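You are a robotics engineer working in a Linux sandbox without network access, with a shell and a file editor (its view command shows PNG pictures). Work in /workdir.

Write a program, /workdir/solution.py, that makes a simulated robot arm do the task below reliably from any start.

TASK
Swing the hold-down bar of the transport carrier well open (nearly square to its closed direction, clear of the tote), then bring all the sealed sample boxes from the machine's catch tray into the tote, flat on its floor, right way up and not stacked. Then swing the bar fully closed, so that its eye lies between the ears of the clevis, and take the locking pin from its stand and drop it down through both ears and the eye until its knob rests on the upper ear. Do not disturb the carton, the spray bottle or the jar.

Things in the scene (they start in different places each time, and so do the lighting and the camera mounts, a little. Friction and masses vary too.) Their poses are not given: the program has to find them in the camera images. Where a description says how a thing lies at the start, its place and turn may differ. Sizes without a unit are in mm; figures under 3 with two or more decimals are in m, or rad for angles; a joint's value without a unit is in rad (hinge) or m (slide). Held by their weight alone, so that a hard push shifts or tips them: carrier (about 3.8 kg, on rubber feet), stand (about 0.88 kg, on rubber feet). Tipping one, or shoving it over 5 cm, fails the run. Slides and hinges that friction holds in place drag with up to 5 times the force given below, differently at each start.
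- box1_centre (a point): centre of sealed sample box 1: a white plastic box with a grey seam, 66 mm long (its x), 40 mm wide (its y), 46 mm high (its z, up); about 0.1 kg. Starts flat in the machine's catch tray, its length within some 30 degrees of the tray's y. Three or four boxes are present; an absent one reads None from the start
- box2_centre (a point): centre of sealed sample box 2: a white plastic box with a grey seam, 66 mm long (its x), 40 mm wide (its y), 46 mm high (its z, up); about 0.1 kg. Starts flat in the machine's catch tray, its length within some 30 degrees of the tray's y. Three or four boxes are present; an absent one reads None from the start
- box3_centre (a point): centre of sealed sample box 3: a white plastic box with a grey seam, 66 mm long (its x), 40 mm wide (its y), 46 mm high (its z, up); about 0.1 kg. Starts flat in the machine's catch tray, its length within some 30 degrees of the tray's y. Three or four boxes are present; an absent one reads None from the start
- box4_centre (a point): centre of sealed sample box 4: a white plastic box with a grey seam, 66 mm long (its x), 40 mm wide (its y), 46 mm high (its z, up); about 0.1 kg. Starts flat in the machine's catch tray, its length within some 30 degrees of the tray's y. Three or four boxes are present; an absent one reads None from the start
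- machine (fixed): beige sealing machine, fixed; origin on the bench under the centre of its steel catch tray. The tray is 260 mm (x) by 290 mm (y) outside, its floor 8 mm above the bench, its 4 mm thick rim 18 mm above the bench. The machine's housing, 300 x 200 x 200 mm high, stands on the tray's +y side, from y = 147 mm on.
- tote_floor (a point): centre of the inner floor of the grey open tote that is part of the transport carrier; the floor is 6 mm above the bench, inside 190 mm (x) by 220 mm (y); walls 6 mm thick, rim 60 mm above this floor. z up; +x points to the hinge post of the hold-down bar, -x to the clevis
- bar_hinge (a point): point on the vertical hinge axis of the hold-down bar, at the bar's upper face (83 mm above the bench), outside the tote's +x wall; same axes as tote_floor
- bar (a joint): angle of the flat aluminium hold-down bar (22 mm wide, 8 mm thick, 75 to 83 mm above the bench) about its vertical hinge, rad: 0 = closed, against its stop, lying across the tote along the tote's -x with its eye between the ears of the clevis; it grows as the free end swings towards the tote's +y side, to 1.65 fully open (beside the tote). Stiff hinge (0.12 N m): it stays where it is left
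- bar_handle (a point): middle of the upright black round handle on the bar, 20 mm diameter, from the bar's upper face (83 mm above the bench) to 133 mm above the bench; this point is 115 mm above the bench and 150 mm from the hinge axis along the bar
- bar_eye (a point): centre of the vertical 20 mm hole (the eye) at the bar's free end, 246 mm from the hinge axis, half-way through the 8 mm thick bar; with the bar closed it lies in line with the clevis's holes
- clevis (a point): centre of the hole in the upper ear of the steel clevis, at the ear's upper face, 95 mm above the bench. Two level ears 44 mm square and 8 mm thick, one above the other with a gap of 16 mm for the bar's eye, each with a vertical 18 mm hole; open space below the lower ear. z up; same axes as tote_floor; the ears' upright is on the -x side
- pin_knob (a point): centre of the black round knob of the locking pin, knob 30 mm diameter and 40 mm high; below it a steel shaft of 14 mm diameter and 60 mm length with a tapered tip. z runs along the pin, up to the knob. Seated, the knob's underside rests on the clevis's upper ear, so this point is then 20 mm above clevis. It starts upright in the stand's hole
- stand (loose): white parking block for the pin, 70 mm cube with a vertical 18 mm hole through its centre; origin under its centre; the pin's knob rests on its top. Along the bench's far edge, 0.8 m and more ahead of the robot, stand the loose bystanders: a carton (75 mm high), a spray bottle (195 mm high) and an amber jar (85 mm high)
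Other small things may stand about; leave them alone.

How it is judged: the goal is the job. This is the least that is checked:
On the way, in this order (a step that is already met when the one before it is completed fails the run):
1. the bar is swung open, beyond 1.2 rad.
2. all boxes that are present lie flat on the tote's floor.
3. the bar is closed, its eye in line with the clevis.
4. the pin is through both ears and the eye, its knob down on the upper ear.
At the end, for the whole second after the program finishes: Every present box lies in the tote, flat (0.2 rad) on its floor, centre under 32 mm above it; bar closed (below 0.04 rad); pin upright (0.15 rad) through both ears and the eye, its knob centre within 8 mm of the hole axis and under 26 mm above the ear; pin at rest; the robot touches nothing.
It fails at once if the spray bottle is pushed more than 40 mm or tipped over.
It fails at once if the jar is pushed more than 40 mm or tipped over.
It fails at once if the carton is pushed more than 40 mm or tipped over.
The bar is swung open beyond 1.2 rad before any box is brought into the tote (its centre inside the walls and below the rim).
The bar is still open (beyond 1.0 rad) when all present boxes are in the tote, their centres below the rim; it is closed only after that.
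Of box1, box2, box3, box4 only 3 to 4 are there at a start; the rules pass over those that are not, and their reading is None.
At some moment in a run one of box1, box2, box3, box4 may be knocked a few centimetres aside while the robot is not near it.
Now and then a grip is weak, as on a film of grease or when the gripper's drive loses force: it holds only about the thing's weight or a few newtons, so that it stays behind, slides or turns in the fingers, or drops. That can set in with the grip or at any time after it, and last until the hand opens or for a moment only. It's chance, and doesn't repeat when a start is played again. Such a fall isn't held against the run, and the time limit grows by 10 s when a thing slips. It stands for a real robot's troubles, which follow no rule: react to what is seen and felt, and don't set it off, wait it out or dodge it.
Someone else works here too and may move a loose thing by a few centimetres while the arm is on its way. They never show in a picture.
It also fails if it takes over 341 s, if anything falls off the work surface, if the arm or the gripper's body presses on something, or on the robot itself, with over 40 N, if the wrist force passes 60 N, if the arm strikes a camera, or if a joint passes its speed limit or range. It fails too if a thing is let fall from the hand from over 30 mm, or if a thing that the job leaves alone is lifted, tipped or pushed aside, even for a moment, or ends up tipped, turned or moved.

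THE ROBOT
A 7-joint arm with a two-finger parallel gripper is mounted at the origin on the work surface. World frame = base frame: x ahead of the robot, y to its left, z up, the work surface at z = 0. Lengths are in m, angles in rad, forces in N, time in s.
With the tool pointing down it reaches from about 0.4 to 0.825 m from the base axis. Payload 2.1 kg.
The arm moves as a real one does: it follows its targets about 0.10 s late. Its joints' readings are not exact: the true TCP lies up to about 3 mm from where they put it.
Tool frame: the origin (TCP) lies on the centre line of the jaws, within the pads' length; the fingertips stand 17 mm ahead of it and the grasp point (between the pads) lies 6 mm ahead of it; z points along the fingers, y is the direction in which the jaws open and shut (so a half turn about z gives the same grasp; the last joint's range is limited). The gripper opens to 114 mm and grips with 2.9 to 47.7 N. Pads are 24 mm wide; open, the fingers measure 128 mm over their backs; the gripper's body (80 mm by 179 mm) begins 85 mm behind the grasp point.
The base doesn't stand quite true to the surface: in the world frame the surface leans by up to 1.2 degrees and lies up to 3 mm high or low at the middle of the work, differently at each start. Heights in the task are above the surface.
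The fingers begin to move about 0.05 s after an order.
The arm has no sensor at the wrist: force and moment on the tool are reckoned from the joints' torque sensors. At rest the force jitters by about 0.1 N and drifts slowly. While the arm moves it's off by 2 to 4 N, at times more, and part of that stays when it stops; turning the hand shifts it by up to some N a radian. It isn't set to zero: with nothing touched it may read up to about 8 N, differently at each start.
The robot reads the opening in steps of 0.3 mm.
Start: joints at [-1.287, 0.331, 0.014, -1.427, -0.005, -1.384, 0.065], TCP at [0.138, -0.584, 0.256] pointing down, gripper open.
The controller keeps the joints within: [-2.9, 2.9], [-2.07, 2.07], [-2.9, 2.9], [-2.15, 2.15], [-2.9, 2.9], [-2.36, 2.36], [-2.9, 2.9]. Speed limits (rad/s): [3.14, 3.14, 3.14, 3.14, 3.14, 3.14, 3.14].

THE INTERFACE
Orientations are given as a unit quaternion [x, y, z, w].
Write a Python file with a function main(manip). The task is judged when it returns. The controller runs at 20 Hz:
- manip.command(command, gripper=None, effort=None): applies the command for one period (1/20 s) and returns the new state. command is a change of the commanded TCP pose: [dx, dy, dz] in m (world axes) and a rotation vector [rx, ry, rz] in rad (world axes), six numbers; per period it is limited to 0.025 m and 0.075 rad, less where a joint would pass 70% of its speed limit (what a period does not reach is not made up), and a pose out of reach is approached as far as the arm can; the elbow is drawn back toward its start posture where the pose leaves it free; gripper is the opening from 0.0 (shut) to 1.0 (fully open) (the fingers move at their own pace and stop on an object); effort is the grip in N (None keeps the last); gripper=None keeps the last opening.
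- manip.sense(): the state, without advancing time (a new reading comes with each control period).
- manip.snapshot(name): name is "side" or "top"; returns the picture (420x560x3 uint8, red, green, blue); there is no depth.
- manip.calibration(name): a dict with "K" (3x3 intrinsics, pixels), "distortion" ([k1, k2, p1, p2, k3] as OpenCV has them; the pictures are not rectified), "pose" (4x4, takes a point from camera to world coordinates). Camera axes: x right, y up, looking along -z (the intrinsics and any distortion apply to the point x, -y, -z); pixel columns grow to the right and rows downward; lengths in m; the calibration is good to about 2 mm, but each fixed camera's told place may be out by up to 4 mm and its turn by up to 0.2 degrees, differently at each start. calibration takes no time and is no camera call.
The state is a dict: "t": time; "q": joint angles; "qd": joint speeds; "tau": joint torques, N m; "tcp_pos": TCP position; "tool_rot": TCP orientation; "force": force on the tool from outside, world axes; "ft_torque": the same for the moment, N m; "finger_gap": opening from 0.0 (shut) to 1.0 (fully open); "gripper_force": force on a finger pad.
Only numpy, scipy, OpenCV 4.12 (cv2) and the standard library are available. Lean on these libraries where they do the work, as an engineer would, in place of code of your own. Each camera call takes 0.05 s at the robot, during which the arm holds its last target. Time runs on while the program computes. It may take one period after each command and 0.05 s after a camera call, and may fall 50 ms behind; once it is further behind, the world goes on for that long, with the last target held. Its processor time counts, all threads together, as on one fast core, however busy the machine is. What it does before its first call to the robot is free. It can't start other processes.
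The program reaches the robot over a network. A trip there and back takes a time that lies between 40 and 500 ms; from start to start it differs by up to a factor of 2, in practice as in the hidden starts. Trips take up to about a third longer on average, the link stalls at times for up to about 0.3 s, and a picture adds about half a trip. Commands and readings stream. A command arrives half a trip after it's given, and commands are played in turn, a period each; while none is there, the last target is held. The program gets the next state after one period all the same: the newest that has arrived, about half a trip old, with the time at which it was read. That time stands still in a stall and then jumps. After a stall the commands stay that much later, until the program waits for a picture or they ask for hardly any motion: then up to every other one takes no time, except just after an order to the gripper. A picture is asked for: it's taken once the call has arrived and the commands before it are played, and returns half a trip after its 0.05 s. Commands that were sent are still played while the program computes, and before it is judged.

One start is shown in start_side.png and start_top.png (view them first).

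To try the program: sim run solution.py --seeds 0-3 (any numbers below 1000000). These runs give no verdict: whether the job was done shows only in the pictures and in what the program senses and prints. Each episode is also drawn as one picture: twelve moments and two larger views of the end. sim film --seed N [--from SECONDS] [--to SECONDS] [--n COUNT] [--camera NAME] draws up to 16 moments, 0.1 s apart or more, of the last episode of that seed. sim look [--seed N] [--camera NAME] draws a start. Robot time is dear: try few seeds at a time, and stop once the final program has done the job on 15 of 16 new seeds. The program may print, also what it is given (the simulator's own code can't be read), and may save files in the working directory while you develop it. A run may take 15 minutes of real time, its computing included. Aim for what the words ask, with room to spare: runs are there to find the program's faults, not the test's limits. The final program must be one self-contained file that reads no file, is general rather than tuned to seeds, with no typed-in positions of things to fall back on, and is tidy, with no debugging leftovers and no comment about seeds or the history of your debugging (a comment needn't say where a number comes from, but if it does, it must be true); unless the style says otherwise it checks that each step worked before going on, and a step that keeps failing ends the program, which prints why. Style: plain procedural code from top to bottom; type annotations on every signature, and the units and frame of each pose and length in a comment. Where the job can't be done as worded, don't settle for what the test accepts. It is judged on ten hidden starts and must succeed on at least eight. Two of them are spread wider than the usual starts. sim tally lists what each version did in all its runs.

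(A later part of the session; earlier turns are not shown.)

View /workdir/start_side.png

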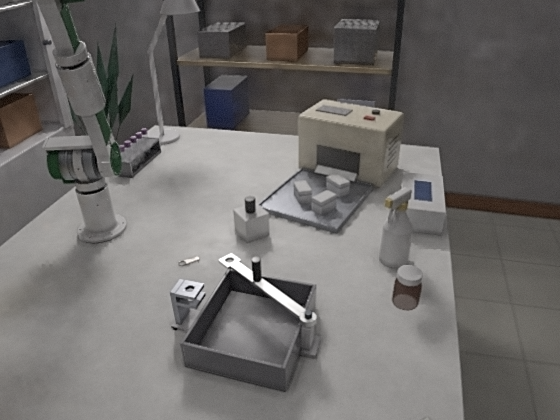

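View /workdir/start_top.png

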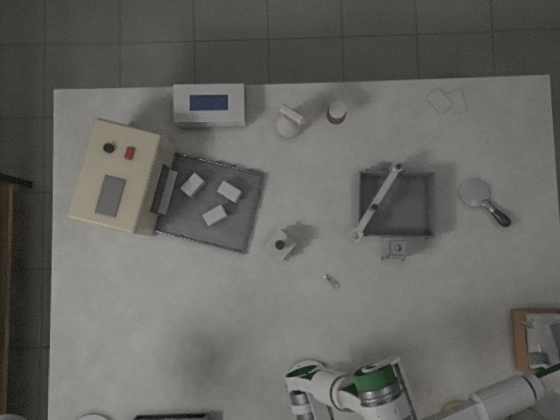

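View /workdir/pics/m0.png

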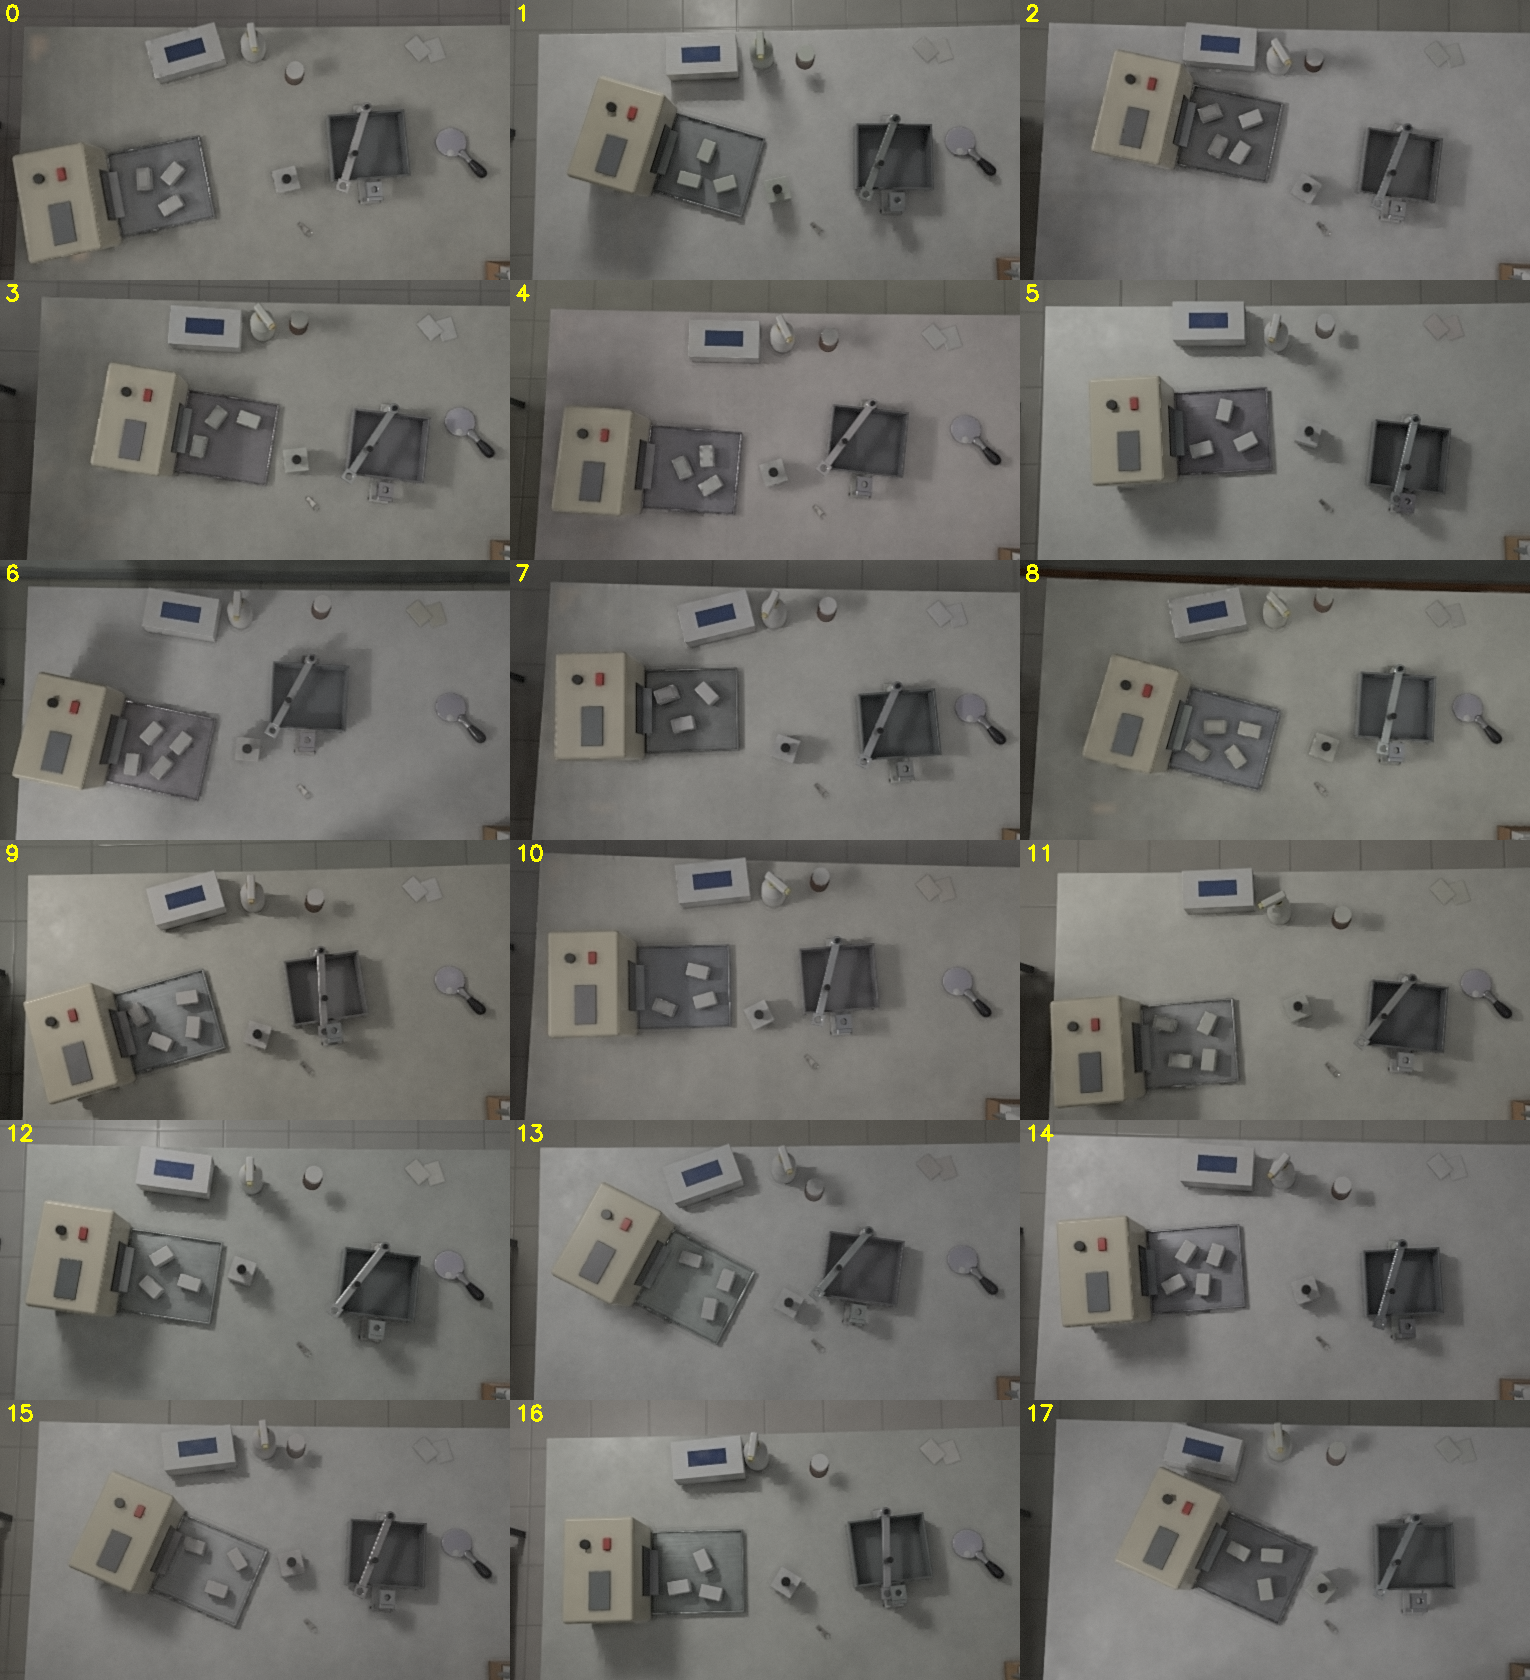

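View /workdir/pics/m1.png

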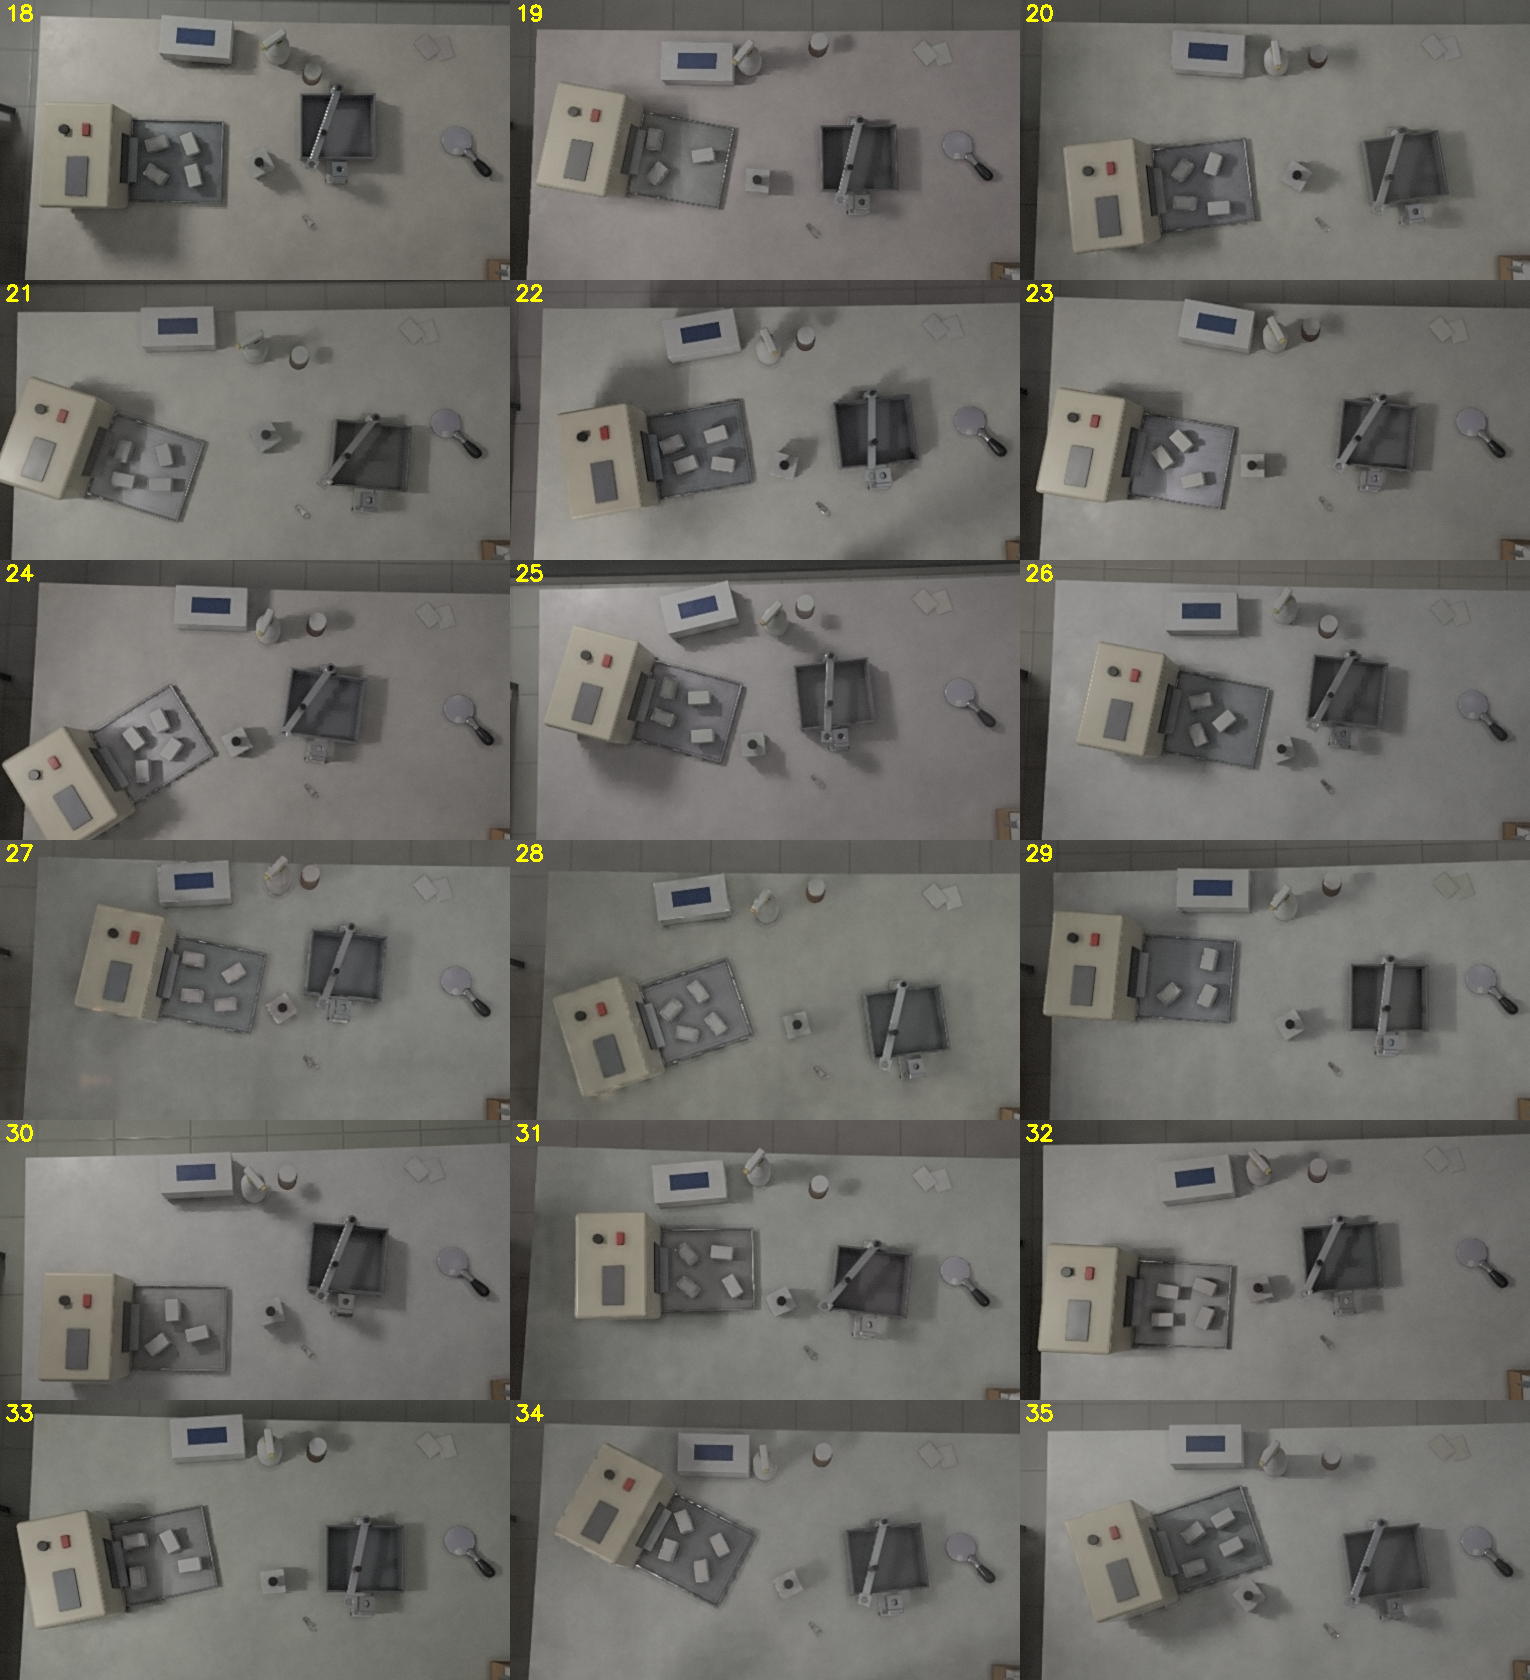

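```bash
cd /workdir; cat > probe2.py <<'E'
import numpy as np, cv2, pickle
from scipy.spatial.transform import Rotation as R
def main(m):
    log=[];pics={}
    s=m.sense(); cur={'p':s['tcp_pos'].copy(),'R':R.from_quat(s['tool_rot'])}
    def step(dp=np.zeros(3),dr=np.zeros(3),g=None,e=None):
        s=m.command(list(dp)+list(dr),gripper=g,effort=e); cur['p']=cur['p']+dp; cur['R']=R.from_rotvec(dr)*cur['R']
        log.append(dict(s,cp=cur['p'].copy(),cR=cur['R'].as_quat())); return s
    def down(y): return R.from_euler('z',y)*R.from_euler('x',np.pi)
    def go(p,y,v=.3):
        dp=np.array(p)-cur['p']; dr=(down(y)*cur['R'].inv()).as_rotvec()
        n=int(max(np.linalg.norm(dp)/v,np.linalg.norm(dr)/.8,.3)*20*1.5)
        u=np.linspace(0,1,n+1); u=u*u*(3-2*u)
        for d in np.diff(u): step(dp*d,dr*d)
        for i in range(15): s=step()
        print(len(log),'t',s['t'],'err',np.round((s['tcp_pos']-cur['p'])*1e3,1),np.round((R.from_quat(s['tool_rot'])*cur['R'].inv()).as_rotvec(),4),'q',np.round(s['q'],2),'F',np.round(s['force'],1))
    def snap(k):
        pics[k]={n:m.snapshot(n) for n in('top','side')}; pics[k]['s']=m.sense()
    go([.45,-.4,.28],-.7); go([.55,-.25,.25],0); snap('a'); go([.55,-.25,.25],1.57); snap('b')
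    go([.62,.08,.2],0); go([.62,.08,.05],0); snap('c')
    for i in range(30): step(g=0.0,e=10)
    snap('d')
    f0=m.sense()['force']
    for i in range(200):
        s=step(np.array([0,0,-.0005]))
        if s['force'][2]-f0[2]>8: break
    for i in range(30): s=step()
    for i in range(10): s=step(np.array([.0003,0,0]))
    for i in range(20): s=step()
    for i in range(30): s=step(np.array([0,0,.0005]))
    for i in range(30): s=step(g=.5)
    snap('e')
    pickle.dump((log,pics,{n:m.calibration(n) for n in('top','side')}),open('data/dyn.pkl','wb'))
E
sim run probe2.py --seeds 0; python3 - <<'E'
import pickle,numpy as np,cv2
log,pics,cal=pickle.load(open('/workdir/data/dyn.pkl','rb'))
np.set_printoptions(precision=1,suppress=True,linewidth=160)
for i,s in enumerate(log):
    if i%4==0 or i>len(log)-135 and i%2==0: print(i,round(s['t'],2),s['cp']*1e3,(s['tcp_pos']-s['cp'])*1e3,s['force'],round(s['finger_gap']*114,1),round(s['gripper_force'],1))
cv2.imwrite('/workdir/pics/g.png',cv2.resize(np.vstack([np.hstack([pics[k]['side'],pics[k]['top']]) for k in 'abc'])[...,::-1],None,fx=1.5,fy=1.5,interpolation=cv2.INTER_CUBIC))
E
```

View /workdir/pics/g.png

```text
seed 0: ran (29.39 s)
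  peaks (forces smoothed over 0.04 s; joint_speed as a share of its limit): {'wrist_N': 21.02, 'joint_speed': 0.36}
  printed:
    50 t 2.4 err [-4.3 -0.9  2.8] [-0.007   0.0003 -0.0034] q [-0.81  0.29  0.18 -1.41 -0.06 -1.44  0.08] F [-4.4  3.  -6.3]
    91 t 4.45 err [-4.7 -0.7  2.2] [-0.005  -0.003  -0.0028] q [-0.53  0.3   0.21 -1.47 -0.07 -1.37 -0.31] F [-8.4 -2.4 -5. ]
    164 t 8.8167 err [-4.9 -0.4  3. ] [ 0.0049 -0.0036 -0.0028] q [-0.5   0.31  0.17 -1.46 -0.05 -1.38 -1.9 ] F [ -4.3 -14.5  -3.6]
    237 t 13.175 err [-3.9 -0.6  2.8] [-0.0054 -0.005  -0.0036] q [ 0.18  0.4   0.02 -1.46 -0.01 -1.29  0.2 ] F [-7.  -3.2 -3.3]
    267 t 14.675 err [-3.8 -0.7  2.9] [-0.0054 -0.005  -0.0029] q [ 0.19  0.53  0.01 -1.62 -0.01 -0.99  0.2 ] F [-8.6 -3.6 -2.9]
seed 0 drawn, picture: /workdir/pics/film_39_0.png
1 run
0 0.0 [ 143.2 -582.7  252.8] [-0.7 -0.4 -0.1] [ 2.   1.7 -2.8] 114.0 0.0
4 0.15 [ 159.5 -573.   254.3] [-17.1 -10.2  -1.5] [ 2.   1.5 -2.5] 114.0 0.0
8 0.35 [ 193.  -553.   257.2] [-49.6 -28.2  -1.9] [ 0.   0.1 -3.1] 114.0 0.0
12 0.55 [ 238.2 -526.1  261.2] [-68.2 -39.2  -2.8] [-1.   1.6 -3.9] 114.0 0.0
16 0.75 [ 289.6 -495.5  265.8] [-73.8 -44.   -3.6] [-1.5  2.  -3.7] 114.0 0.0
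20 0.95 [ 341.7 -464.5  270.4] [-79.2 -46.6  -3.6] [-2.6  0.9 -3.4] 114.0 0.0
24 1.15 [ 389.  -436.3  274.6] [-72.7 -41.7  -3.7] [-2.5  0.5 -3.8] 114.0 0.0
28 1.35 [ 426.  -414.3  277.9] [-60.7 -31.6  -2.4] [-4.2  0.3 -4.1] 114.0 0.0
32 1.55 [ 447.1 -401.7  279.7] [-39.5 -18.4   0.2] [-4.7  1.6 -4.4] 114.0 0.0
36 1.75 [ 450. -400.  280.] [-14.1  -5.1   2.2] [-4.1  2.1 -5.7] 114.0 0.0
40 1.95 [ 450. -400.  280.] [-3.1  0.6  2.7] [-3.7  2.  -4.5] 114.0 0.0
44 2.15 [ 450. -400.  280.] [-4.3 -0.9  2.8] [-4.2  2.9 -6.1] 114.0 0.0
48 2.35 [ 450. -400.  280.] [-4.3 -0.9  2.8] [-4.2  2.8 -6. ] 114.0 0.0
52 2.55 [ 453.7 -394.5  278.9] [-7.8 -6.3  3.9] [-4.3  2.5 -6.2] 114.0 0.0
56 2.75 [ 467.8 -373.2  274.6] [-21.7 -26.7   8.1] [-4.8  1.4 -5.5] 114.0 0.0
60 2.95 [ 488.6 -342.2  268.4] [-35.6 -48.6  10.9] [-5.4 -0.  -1.7] 114.0 0.0
64 3.15 [ 511.4 -307.8  261.6] [-36.7 -51.6  12. ] [-6.6 -0.9 -4.3] 114.0 0.0
68 3.35 [ 532.2 -276.8  255.4] [-32.7 -46.   11.6] [-7.8 -2.5 -3.2] 114.0 0.0
72 3.55 [ 546.3 -255.5  251.1] [-25.  -33.8  10.9] [-9.5 -2.1 -4.6] 114.0 0.0
76 3.75 [ 550. -250.  250.] [-11.  -12.2   7.9] [-9.6 -2.4 -5.4] 114.0 0.0
80 3.95 [ 550. -250.  250.] [-3.   1.1  3.7] [-10.3  -3.1  -3.2] 114.0 0.0
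84 4.15 [ 550. -250.  250.] [-4.7 -0.1  1.9] [-8.3 -1.5 -2.7] 114.0 0.0
88 4.35 [ 550. -250.  250.] [-5.1 -0.6  1.7] [-8.2 -2.5 -4.7] 114.0 0.0
92 5.27 [ 550. -250.  250.] [-4.  -0.7  2.8] [-9.3 -3.  -4.3] 114.0 0.0
96 5.47 [ 550. -250.  250.] [-4.  -0.7  2.8] [-9.5 -2.8 -4.3] 114.0 0.0
100 5.67 [ 550. -250.  250.] [-4.  -0.7  2.8] [-8.5 -3.4 -4.1] 114.0 0.0
104 5.87 [ 550. -250.  250.] [-4.  -0.7  2.8] [-8.  -2.6 -3.7] 114.0 0.0
108 6.07 [ 550. -250.  250.] [-3.9 -0.6  2.8] [-8.8 -2.9 -4.4] 114.0 0.0
112 6.27 [ 550. -250.  250.] [-3.8 -0.7  2.8] [-9.6 -5.5 -5.4] 114.0 0.0
116 6.47 [ 550. -250.  250.] [-3.2 -0.5  2.7] [-10.7  -6.2  -3.2] 114.0 0.0
120 6.67 [ 550. -250.  250.] [-2.7 -0.6  2.7] [-9.7 -6.3 -3.7] 114.0 0.0
124 6.87 [ 550. -250.  250.] [-2.2 -0.8  2.7] [-10.9  -7.   -4.2] 114.0 0.0
128 7.07 [ 550. -250.  250.] [-1.7 -1.   2.7] [-10.2 -10.   -4.1] 114.0 0.0
132 7.27 [ 550. -250.  250.] [-1.5 -1.1  2.8] [ -7.5 -10.5  -3.8] 114.0 0.0
136 7.47 [ 550. -250.  250.] [-1.9 -1.   2.8] [ -5.5 -13.5  -5. ] 114.0 0.0
140 7.67 [ 550. -250.  250.] [-2.3 -0.9  2.8] [ -5.  -12.2  -4.3] 114.0 0.0
144 7.87 [ 550. -250.  250.] [-2.6 -0.8  2.8] [ -4.  -13.8  -3. ] 114.0 0.0
148 8.07 [ 550. -250.  250.] [-3.1 -0.9  2.7] [ -3.8 -13.9  -3.3] 114.0 0.0
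152 8.27 [ 550. -250.  250.] [-3.8 -0.9  2.6] [ -4.6 -14.8  -3. ] 114.0 0.0
156 8.47 [ 550. -250.  250.] [-4.7 -0.5  2.6] [ -4.2 -15.4  -2.3] 114.0 0.0
160 8.67 [ 550. -250.  250.] [-5.3 -0.2  3.1] [ -4.3 -15.4  -3.2] 114.0 0.0
164 9.57 [ 550.1 -249.7  250. ] [-4.1 -1.   2.8] [ -5.  -15.3  -3.1] 114.0 0.0
168 9.78 [ 551.5 -243.1  248.9] [-5.5 -7.6  3.8] [ -5.1 -15.6  -2.9] 114.0 0.0
172 9.97 [ 554.5 -228.6  246.8] [ -7.8 -20.1   5.9] [ -5.8 -17.6  -2.2] 114.0 0.0
176 10.18 [ 559.  -207.7  243.6] [ -8.9 -31.9   7.5] [ -4.3 -16.9  -4.2] 114.0 0.0
180 10.38 [ 564.5 -181.6  239.6] [-10.2 -39.7   7.7] [ -5.7 -14.2  -3.6] 114.0 0.0
184 10.57 [ 570.9 -151.5  235.1] [-11.4 -45.8   8.6] [ -6.3 -14.9  -3. ] 114.0 0.0
188 10.78 [ 577.8 -118.9  230.1] [-12.1 -49.8   9.3] [ -8.3 -14.1  -2.5] 114.0 0.0
192 10.97 [585. -85. 225.] [-12.3 -50.9  10. ] [ -7.5 -13.4  -4. ] 114.0 0.0
196 11.18 [592.2 -51.1 219.9] [-12.3 -50.9  12.3] [ -9.3 -12.1  -3.2] 114.0 0.0
200 11.38 [599.1 -18.5 214.9] [-12.2 -49.2  12.4] [ -9.  -10.5  -2.5] 114.0 0.0
204 11.57 [605.5  11.6 210.4] [-13.7 -45.6   9.8] [-8.4 -8.8 -3.5] 114.0 0.0
208 11.78 [611.   37.7 206.4] [-12.9 -40.3   8.7] [-8.9 -6.8 -4. ] 114.0 0.0
212 11.97 [615.5  58.6 203.2] [-10.8 -32.9   7.6] [-10.3  -7.3  -4. ] 114.0 0.0
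216 12.18 [618.5  73.1 201.1] [ -7.3 -23.4   6.2] [-10.   -5.2  -5.9] 114.0 0.0
220 12.38 [619.9  79.7 200. ] [ -5.1 -12.2   4.5] [-9.7 -4.8 -1.7] 114.0 0.0
224 12.57 [620.  80. 200.] [-3.  -1.8  2.9] [-8.  -3.1 -3.1] 114.0 0.0
228 12.78 [620.  80. 200.] [-3.4 -0.3  2.7] [-7.6 -2.6 -3.8] 114.0 0.0
232 12.97 [620.  80. 200.] [-3.7 -0.6  2.8] [-7.  -3.5 -3.5] 114.0 0.0
236 13.18 [620.  80. 200.] [-3.9 -0.6  2.8] [-7.  -3.2 -3.3] 114.0 0.0
240 13.38 [620.   80.  173.7] [-4.  -0.6 29.1] [-7.3 -3.6 -3.3] 114.0 0.0
244 13.57 [620.   80.  117.5] [-2.2 -0.7 78.9] [-8.  -4.5 -1.3] 114.0 0.0
248 13.78 [620.   80.   65.6] [-1.4 -0.7 85.1] [-8.9 -2.2 -0.2] 114.0 0.0
252 13.97 [620.  80.  50.] [-1.7 -0.7 42.7] [-9.4 -2.7 -0.5] 114.0 0.0
256 14.18 [620.  80.  50.] [-2.8 -0.7  6.3] [-8.5 -3.1 -2. ] 114.0 0.0
260 14.38 [620.  80.  50.] [-2.9 -0.7  3.4] [-9.3 -3.  -2. ] 114.0 0.0
264 14.57 [620.  80.  50.] [-3.6 -0.7  3. ] [-9.  -3.8 -2.1] 114.0 0.0
268 15.48 [620.  80.  50.] [-4.  -0.7  2.8] [-8.9 -3.9 -2.6] 114.0 0.0
272 15.68 [620.  80.  50.] [-4.  -0.7  2.8] [-8.3 -3.9 -2.7] 111.1 0.0
276 15.88 [620.  80.  50.] [-4.  -0.8  2.8] [-8.8 -3.4 -2.7] 85.9 0.0
280 16.08 [620.  80.  50.] [-4.  -0.7  2.8] [-8.6 -2.8 -2.9] 58.9 0.0
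284 16.28 [620.  80.  50.] [-4.1 -0.7  2.8] [-9.  -2.7 -3. ] 31.9 0.0
288 16.48 [620.  80.  50.] [-4.1 -0.7  2.8] [-9.  -2.9 -2.9] 4.9 0.0
292 16.68 [620.  80.  50.] [-4.1 -0.7  2.8] [-9.1 -2.6 -3.1] 0.6 0.0
296 16.88 [620.  80.  50.] [-4.1 -0.7  2.8] [-8.9 -2.7 -3. ] 0.6 0.0
300 17.8 [620.  80.  48.] [-4.2 -0.7  4.6] [-9.4 -3.5 -3.5] 0.6 0.0
304 18.0 [620.  80.  46.] [-4.  -0.7  5.9] [-8.7 -3.5 -2.2] 0.6 0.0
308 18.2 [620.  80.  44.] [-3.4 -0.6  6.2] [-8.8 -3.5 -3.2] 0.6 0.0
312 18.4 [620.  80.  42.] [-3.8 -0.7  5.9] [-8.1 -4.8 -2.7] 0.6 0.0
316 18.6 [620.  80.  40.] [-4.  -0.7  5.8] [-7.9 -4.2 -1.6] 0.6 0.0
320 18.8 [620.  80.  38.] [-4.  -0.7  5.8] [-9.  -2.9 -2.7] 0.6 0.0
324 19.0 [620.  80.  36.] [-4.  -0.7  5.8] [-7.9 -4.6 -2.8] 0.6 0.0
328 19.2 [620.  80.  34.] [-4.  -0.7  5.8] [-8.  -2.7 -2.6] 0.6 0.0
332 19.4 [620.  80.  32.] [-4.  -0.7  5.8] [-9.1 -3.6 -3.7] 0.6 0.0
336 19.6 [620.  80.  30.] [-4.  -0.7  5.8] [-7.1 -1.6 -2.4] 0.6 0.0
340 19.8 [620.  80.  28.] [-4.  -0.7  5.8] [-7.7 -2.  -1.3] 0.6 0.0
344 20.0 [620.  80.  26.] [-4.  -0.7  5.8] [-8.3 -1.9 -1.2] 0.6 0.0
348 20.2 [620.  80.  24.] [-4.  -0.7  5.8] [-8.1 -1.6 -1.7] 0.6 0.0
352 20.4 [620.  80.  22.] [-4.  -0.7  5.8] [-8.3 -3.6 -1.8] 0.6 0.0
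356 20.6 [620.  80.  20.] [-4.  -0.7  5.8] [-6.8 -2.9 -2.3] 0.6 0.0
358 20.7 [620.  80.  19.] [-4.  -0.7  5.8] [-6.8 -2.8 -3.1] 0.6 0.0
360 20.8 [620.  80.  18.] [-4.  -0.7  5.8] [-7.8 -2.5 -2.1] 0.6 0.0
362 20.9 [620.  80.  17.] [-4.  -0.7  5.8] [-8.6 -3.  -2.5] 0.6 0.0
364 21.0 [620.  80.  16.] [-4.  -0.7  5.8] [-8.6 -2.5 -2. ] 0.6 0.0
366 21.1 [620.  80.  15.] [-4.  -0.7  6. ] [-8.6 -2.7 -0.5] 0.6 0.5
368 21.2 [620.  80.  14.] [-4.  -0.7  6.9] [-8.8 -2.4  3.4] 0.6 2.4
370 21.3 [620.   80.   13.5] [-4.  -0.7  7.4] [-9.  -1.8  7.2] 0.6 4.5
372 21.4 [620.   80.   13.5] [-4.  -0.7  7.3] [-9.5 -1.8 10.7] 0.6 5.9
374 21.5 [620.   80.   13.5] [-4.  -0.7  7.3] [-10.8  -1.4  13.4] 0.6 7.6
376 21.6 [620.   80.   13.5] [-4.  -0.7  7.3] [-10.9  -1.5  13.7] 0.6 7.7
378 21.7 [620.   80.   13.5] [-4.  -0.7  7.3] [-11.1  -1.4  13.5] 0.6 7.7
380 21.8 [620.   80.   13.5] [-4.  -0.7  7.3] [-10.9  -1.3  13.6] 0.6 7.7
382 21.9 [620.   80.   13.5] [-4.  -0.7  7.3] [-11.   -1.3  13.6] 0.6 7.7
384 22.0 [620.   80.   13.5] [-4.  -0.7  7.3] [-11.1  -1.3  13.6] 0.6 7.7
386 22.1 [620.   80.   13.5] [-4.  -0.7  7.3] [-11.1  -1.3  13.7] 0.6 7.7
388 22.2 [620.   80.   13.5] [-4.  -0.7  7.3] [-11.   -1.3  13.6] 0.6 7.7
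390 22.3 [620.   80.   13.5] [-4.  -0.7  7.3] [-11.   -1.2  13.5] 0.6 7.6
392 22.4 [620.   80.   13.5] [-4.  -0.7  7.3] [-11.1  -1.2  13.5] 0.6 7.6
394 22.5 [620.   80.   13.5] [-4.  -0.7  7.3] [-10.9  -1.2  13.4] 0.6 7.6
396 22.6 [620.   80.   13.5] [-4.  -0.7  7.3] [-11.   -1.1  13.4] 0.6 7.6
398 22.7 [620.   80.   13.5] [-4.  -0.7  7.3] [-10.9  -1.2  13.3] 0.6 7.6
400 22.8 [620.3  80.   13.5] [-4.3 -0.7  7.3] [-10.9  -1.1  13.3] 0.6 7.6
402 22.9 [620.9  80.   13.5] [-4.9 -0.7  7.3] [-10.9  -1.2  13.3] 0.6 7.6
404 23.0 [621.5  80.   13.5] [-5.5 -0.7  7.3] [-10.8  -1.3  13.4] 0.6 7.6
406 23.1 [622.1  80.   13.5] [-6.1 -0.7  7.2] [-11.1  -1.3  15.6] 0.6 8.7
408 23.2 [622.7  80.   13.5] [-6.7 -0.7  7.2] [-12.5  -1.1  16.1] 0.6 9.0
410 23.3 [623.   80.   13.5] [-7.  -0.7  7.2] [-13.   -1.   16.7] 0.6 9.3
412 23.4 [623.   80.   13.5] [-7.  -0.7  7.2] [-13.8  -1.3  17.3] 0.6 9.7
414 23.5 [623.   80.   13.5] [-6.9 -0.7  7.2] [-14.5  -1.2  18.1] 0.6 10.0
416 23.6 [623.   80.   13.5] [-6.9 -0.7  7.2] [-14.6  -1.4  18.2] 0.6 10.1
418 23.7 [623.   80.   13.5] [-6.9 -0.7  7.2] [-14.6  -1.6  18.4] 0.6 10.1
420 23.8 [623.   80.   13.5] [-6.9 -0.7  7.2] [-14.7  -1.6  18.3] 0.6 10.1
422 23.9 [623.   80.   13.5] [-6.9 -0.7  7.2] [-14.6  -1.5  18.2] 0.6 10.1
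424 24.0 [623.   80.   13.5] [-6.9 -0.7  7.2] [-14.8  -1.7  18. ] 0.6 10.1
426 24.1 [623.   80.   13.5] [-6.9 -0.7  7.2] [-14.6  -1.7  18. ] 0.6 10.1
428 24.2 [623.   80.   13.5] [-6.9 -0.7  7.2] [-14.5  -1.7  18.1] 0.6 10.1
430 24.3 [623.  80.  14.] [-6.9 -0.7  6.7] [-14.5  -1.8  18. ] 0.6 10.1
432 24.4 [623.  80.  15.] [-6.9 -0.7  5.7] [-14.5  -1.8  18. ] 0.6 10.1
434 24.5 [623.  80.  16.] [-6.9 -0.7  4.7] [-14.6  -1.8  18.1] 0.6 10.1
436 24.6 [623.  80.  17.] [-6.9 -0.7  3.7] [-13.9  -1.4  16.7] 0.6 9.3
438 24.7 [623.  80.  18.] [-6.9 -0.7  2.7] [-13.4  -1.4  14.6] 0.6 8.3
440 24.8 [623.  80.  19.] [-6.9 -0.7  1.8] [-12.6  -1.   12.7] 0.6 7.3
442 24.9 [623.  80.  20.] [-6.9 -0.7  0.8] [-11.8  -1.5  10.5] 0.6 6.2
444 25.0 [623.  80.  21.] [-6.9 -0.7 -0.2] [-10.8  -1.5   8.3] 0.6 5.2
446 25.1 [623.  80.  22.] [-6.9 -0.7 -1.1] [-10.   -1.6   6. ] 0.6 4.2
448 25.2 [623.  80.  23.] [-6.9 -0.7 -2.1] [-9.2 -1.4  3.8] 0.6 3.2
450 25.3 [623.  80.  24.] [-6.9 -0.7 -3.1] [-9.2 -1.6  1.9] 0.6 2.2
452 25.4 [623.  80.  25.] [-6.9 -0.7 -4. ] [-8.6 -2.2 -2. ] 0.6 0.3
454 25.5 [623.  80.  26.] [-6.4 -0.6 -4.1] [-9.3 -2.2 -2.3] 0.6 0.0
456 25.6 [623.  80.  27.] [-5.8 -0.8 -2.9] [-8.4 -3.3 -3.7] 0.6 0.0
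458 25.7 [623.  80.  28.] [-5.  -1.  -1.7] [-9.1 -3.5 -2.7] 0.6 0.0
460 25.8 [623.   80.   28.5] [-4.5 -1.2 -0.4] [-9.4 -2.8 -3.1] 0.6 0.0
462 25.9 [623.   80.   28.5] [-4.3 -1.   1. ] [-9.4 -3.  -4.2] 0.6 0.0
464 26.0 [623.   80.   28.5] [-4.2 -0.9  2.2] [-8.8 -3.1 -2.4] 0.6 0.0
466 26.1 [623.   80.   28.5] [-4.  -0.8  2.8] [-8.5 -2.9 -2.3] 7.8 0.0
468 26.2 [623.   80.   28.5] [-4.1 -0.7  2.8] [-8.7 -3.3 -2.8] 20.7 0.0
470 26.3 [623.   80.   28.5] [-4.1 -0.7  2.8] [-8.6 -3.2 -3.2] 34.2 0.0
472 26.4 [623.   80.   28.5] [-4.1 -0.7  2.8] [-9.  -3.4 -2.9] 47.7 0.0
474 26.5 [623.   80.   28.5] [-4.1 -0.7  2.8] [-9.1 -3.5 -2.8] 55.7 0.0
476 26.6 [623.   80.   28.5] [-4.1 -0.8  2.8] [-9.1 -3.6 -3. ] 56.9 0.0
478 26.7 [623.   80.   28.5] [-4.1 -0.8  2.8] [-9.1 -3.5 -3.1] 56.9 0.0
480 26.8 [623.   80.   28.5] [-4.1 -0.8  2.8] [-9.  -3.7 -3.1] 56.9 0.0
482 26.9 [623.   80.   28.5] [-4.1 -0.8  2.8] [-9.1 -3.8 -3. ] 56.9 0.0
484 26.92 [623.   80.   28.5] [-4.1 -0.8  2.8] [-9.  -3.7 -3.1] 56.9 0.0
486 26.92 [623.   80.   28.5] [-4.1 -0.8  2.8] [-9.  -3.7 -3.1] 56.9 0.0
488 27.2 [623.   80.   28.5] [-3.9 -0.7  2.9] [-8.6 -3.6 -3.5] 56.9 0.0
```

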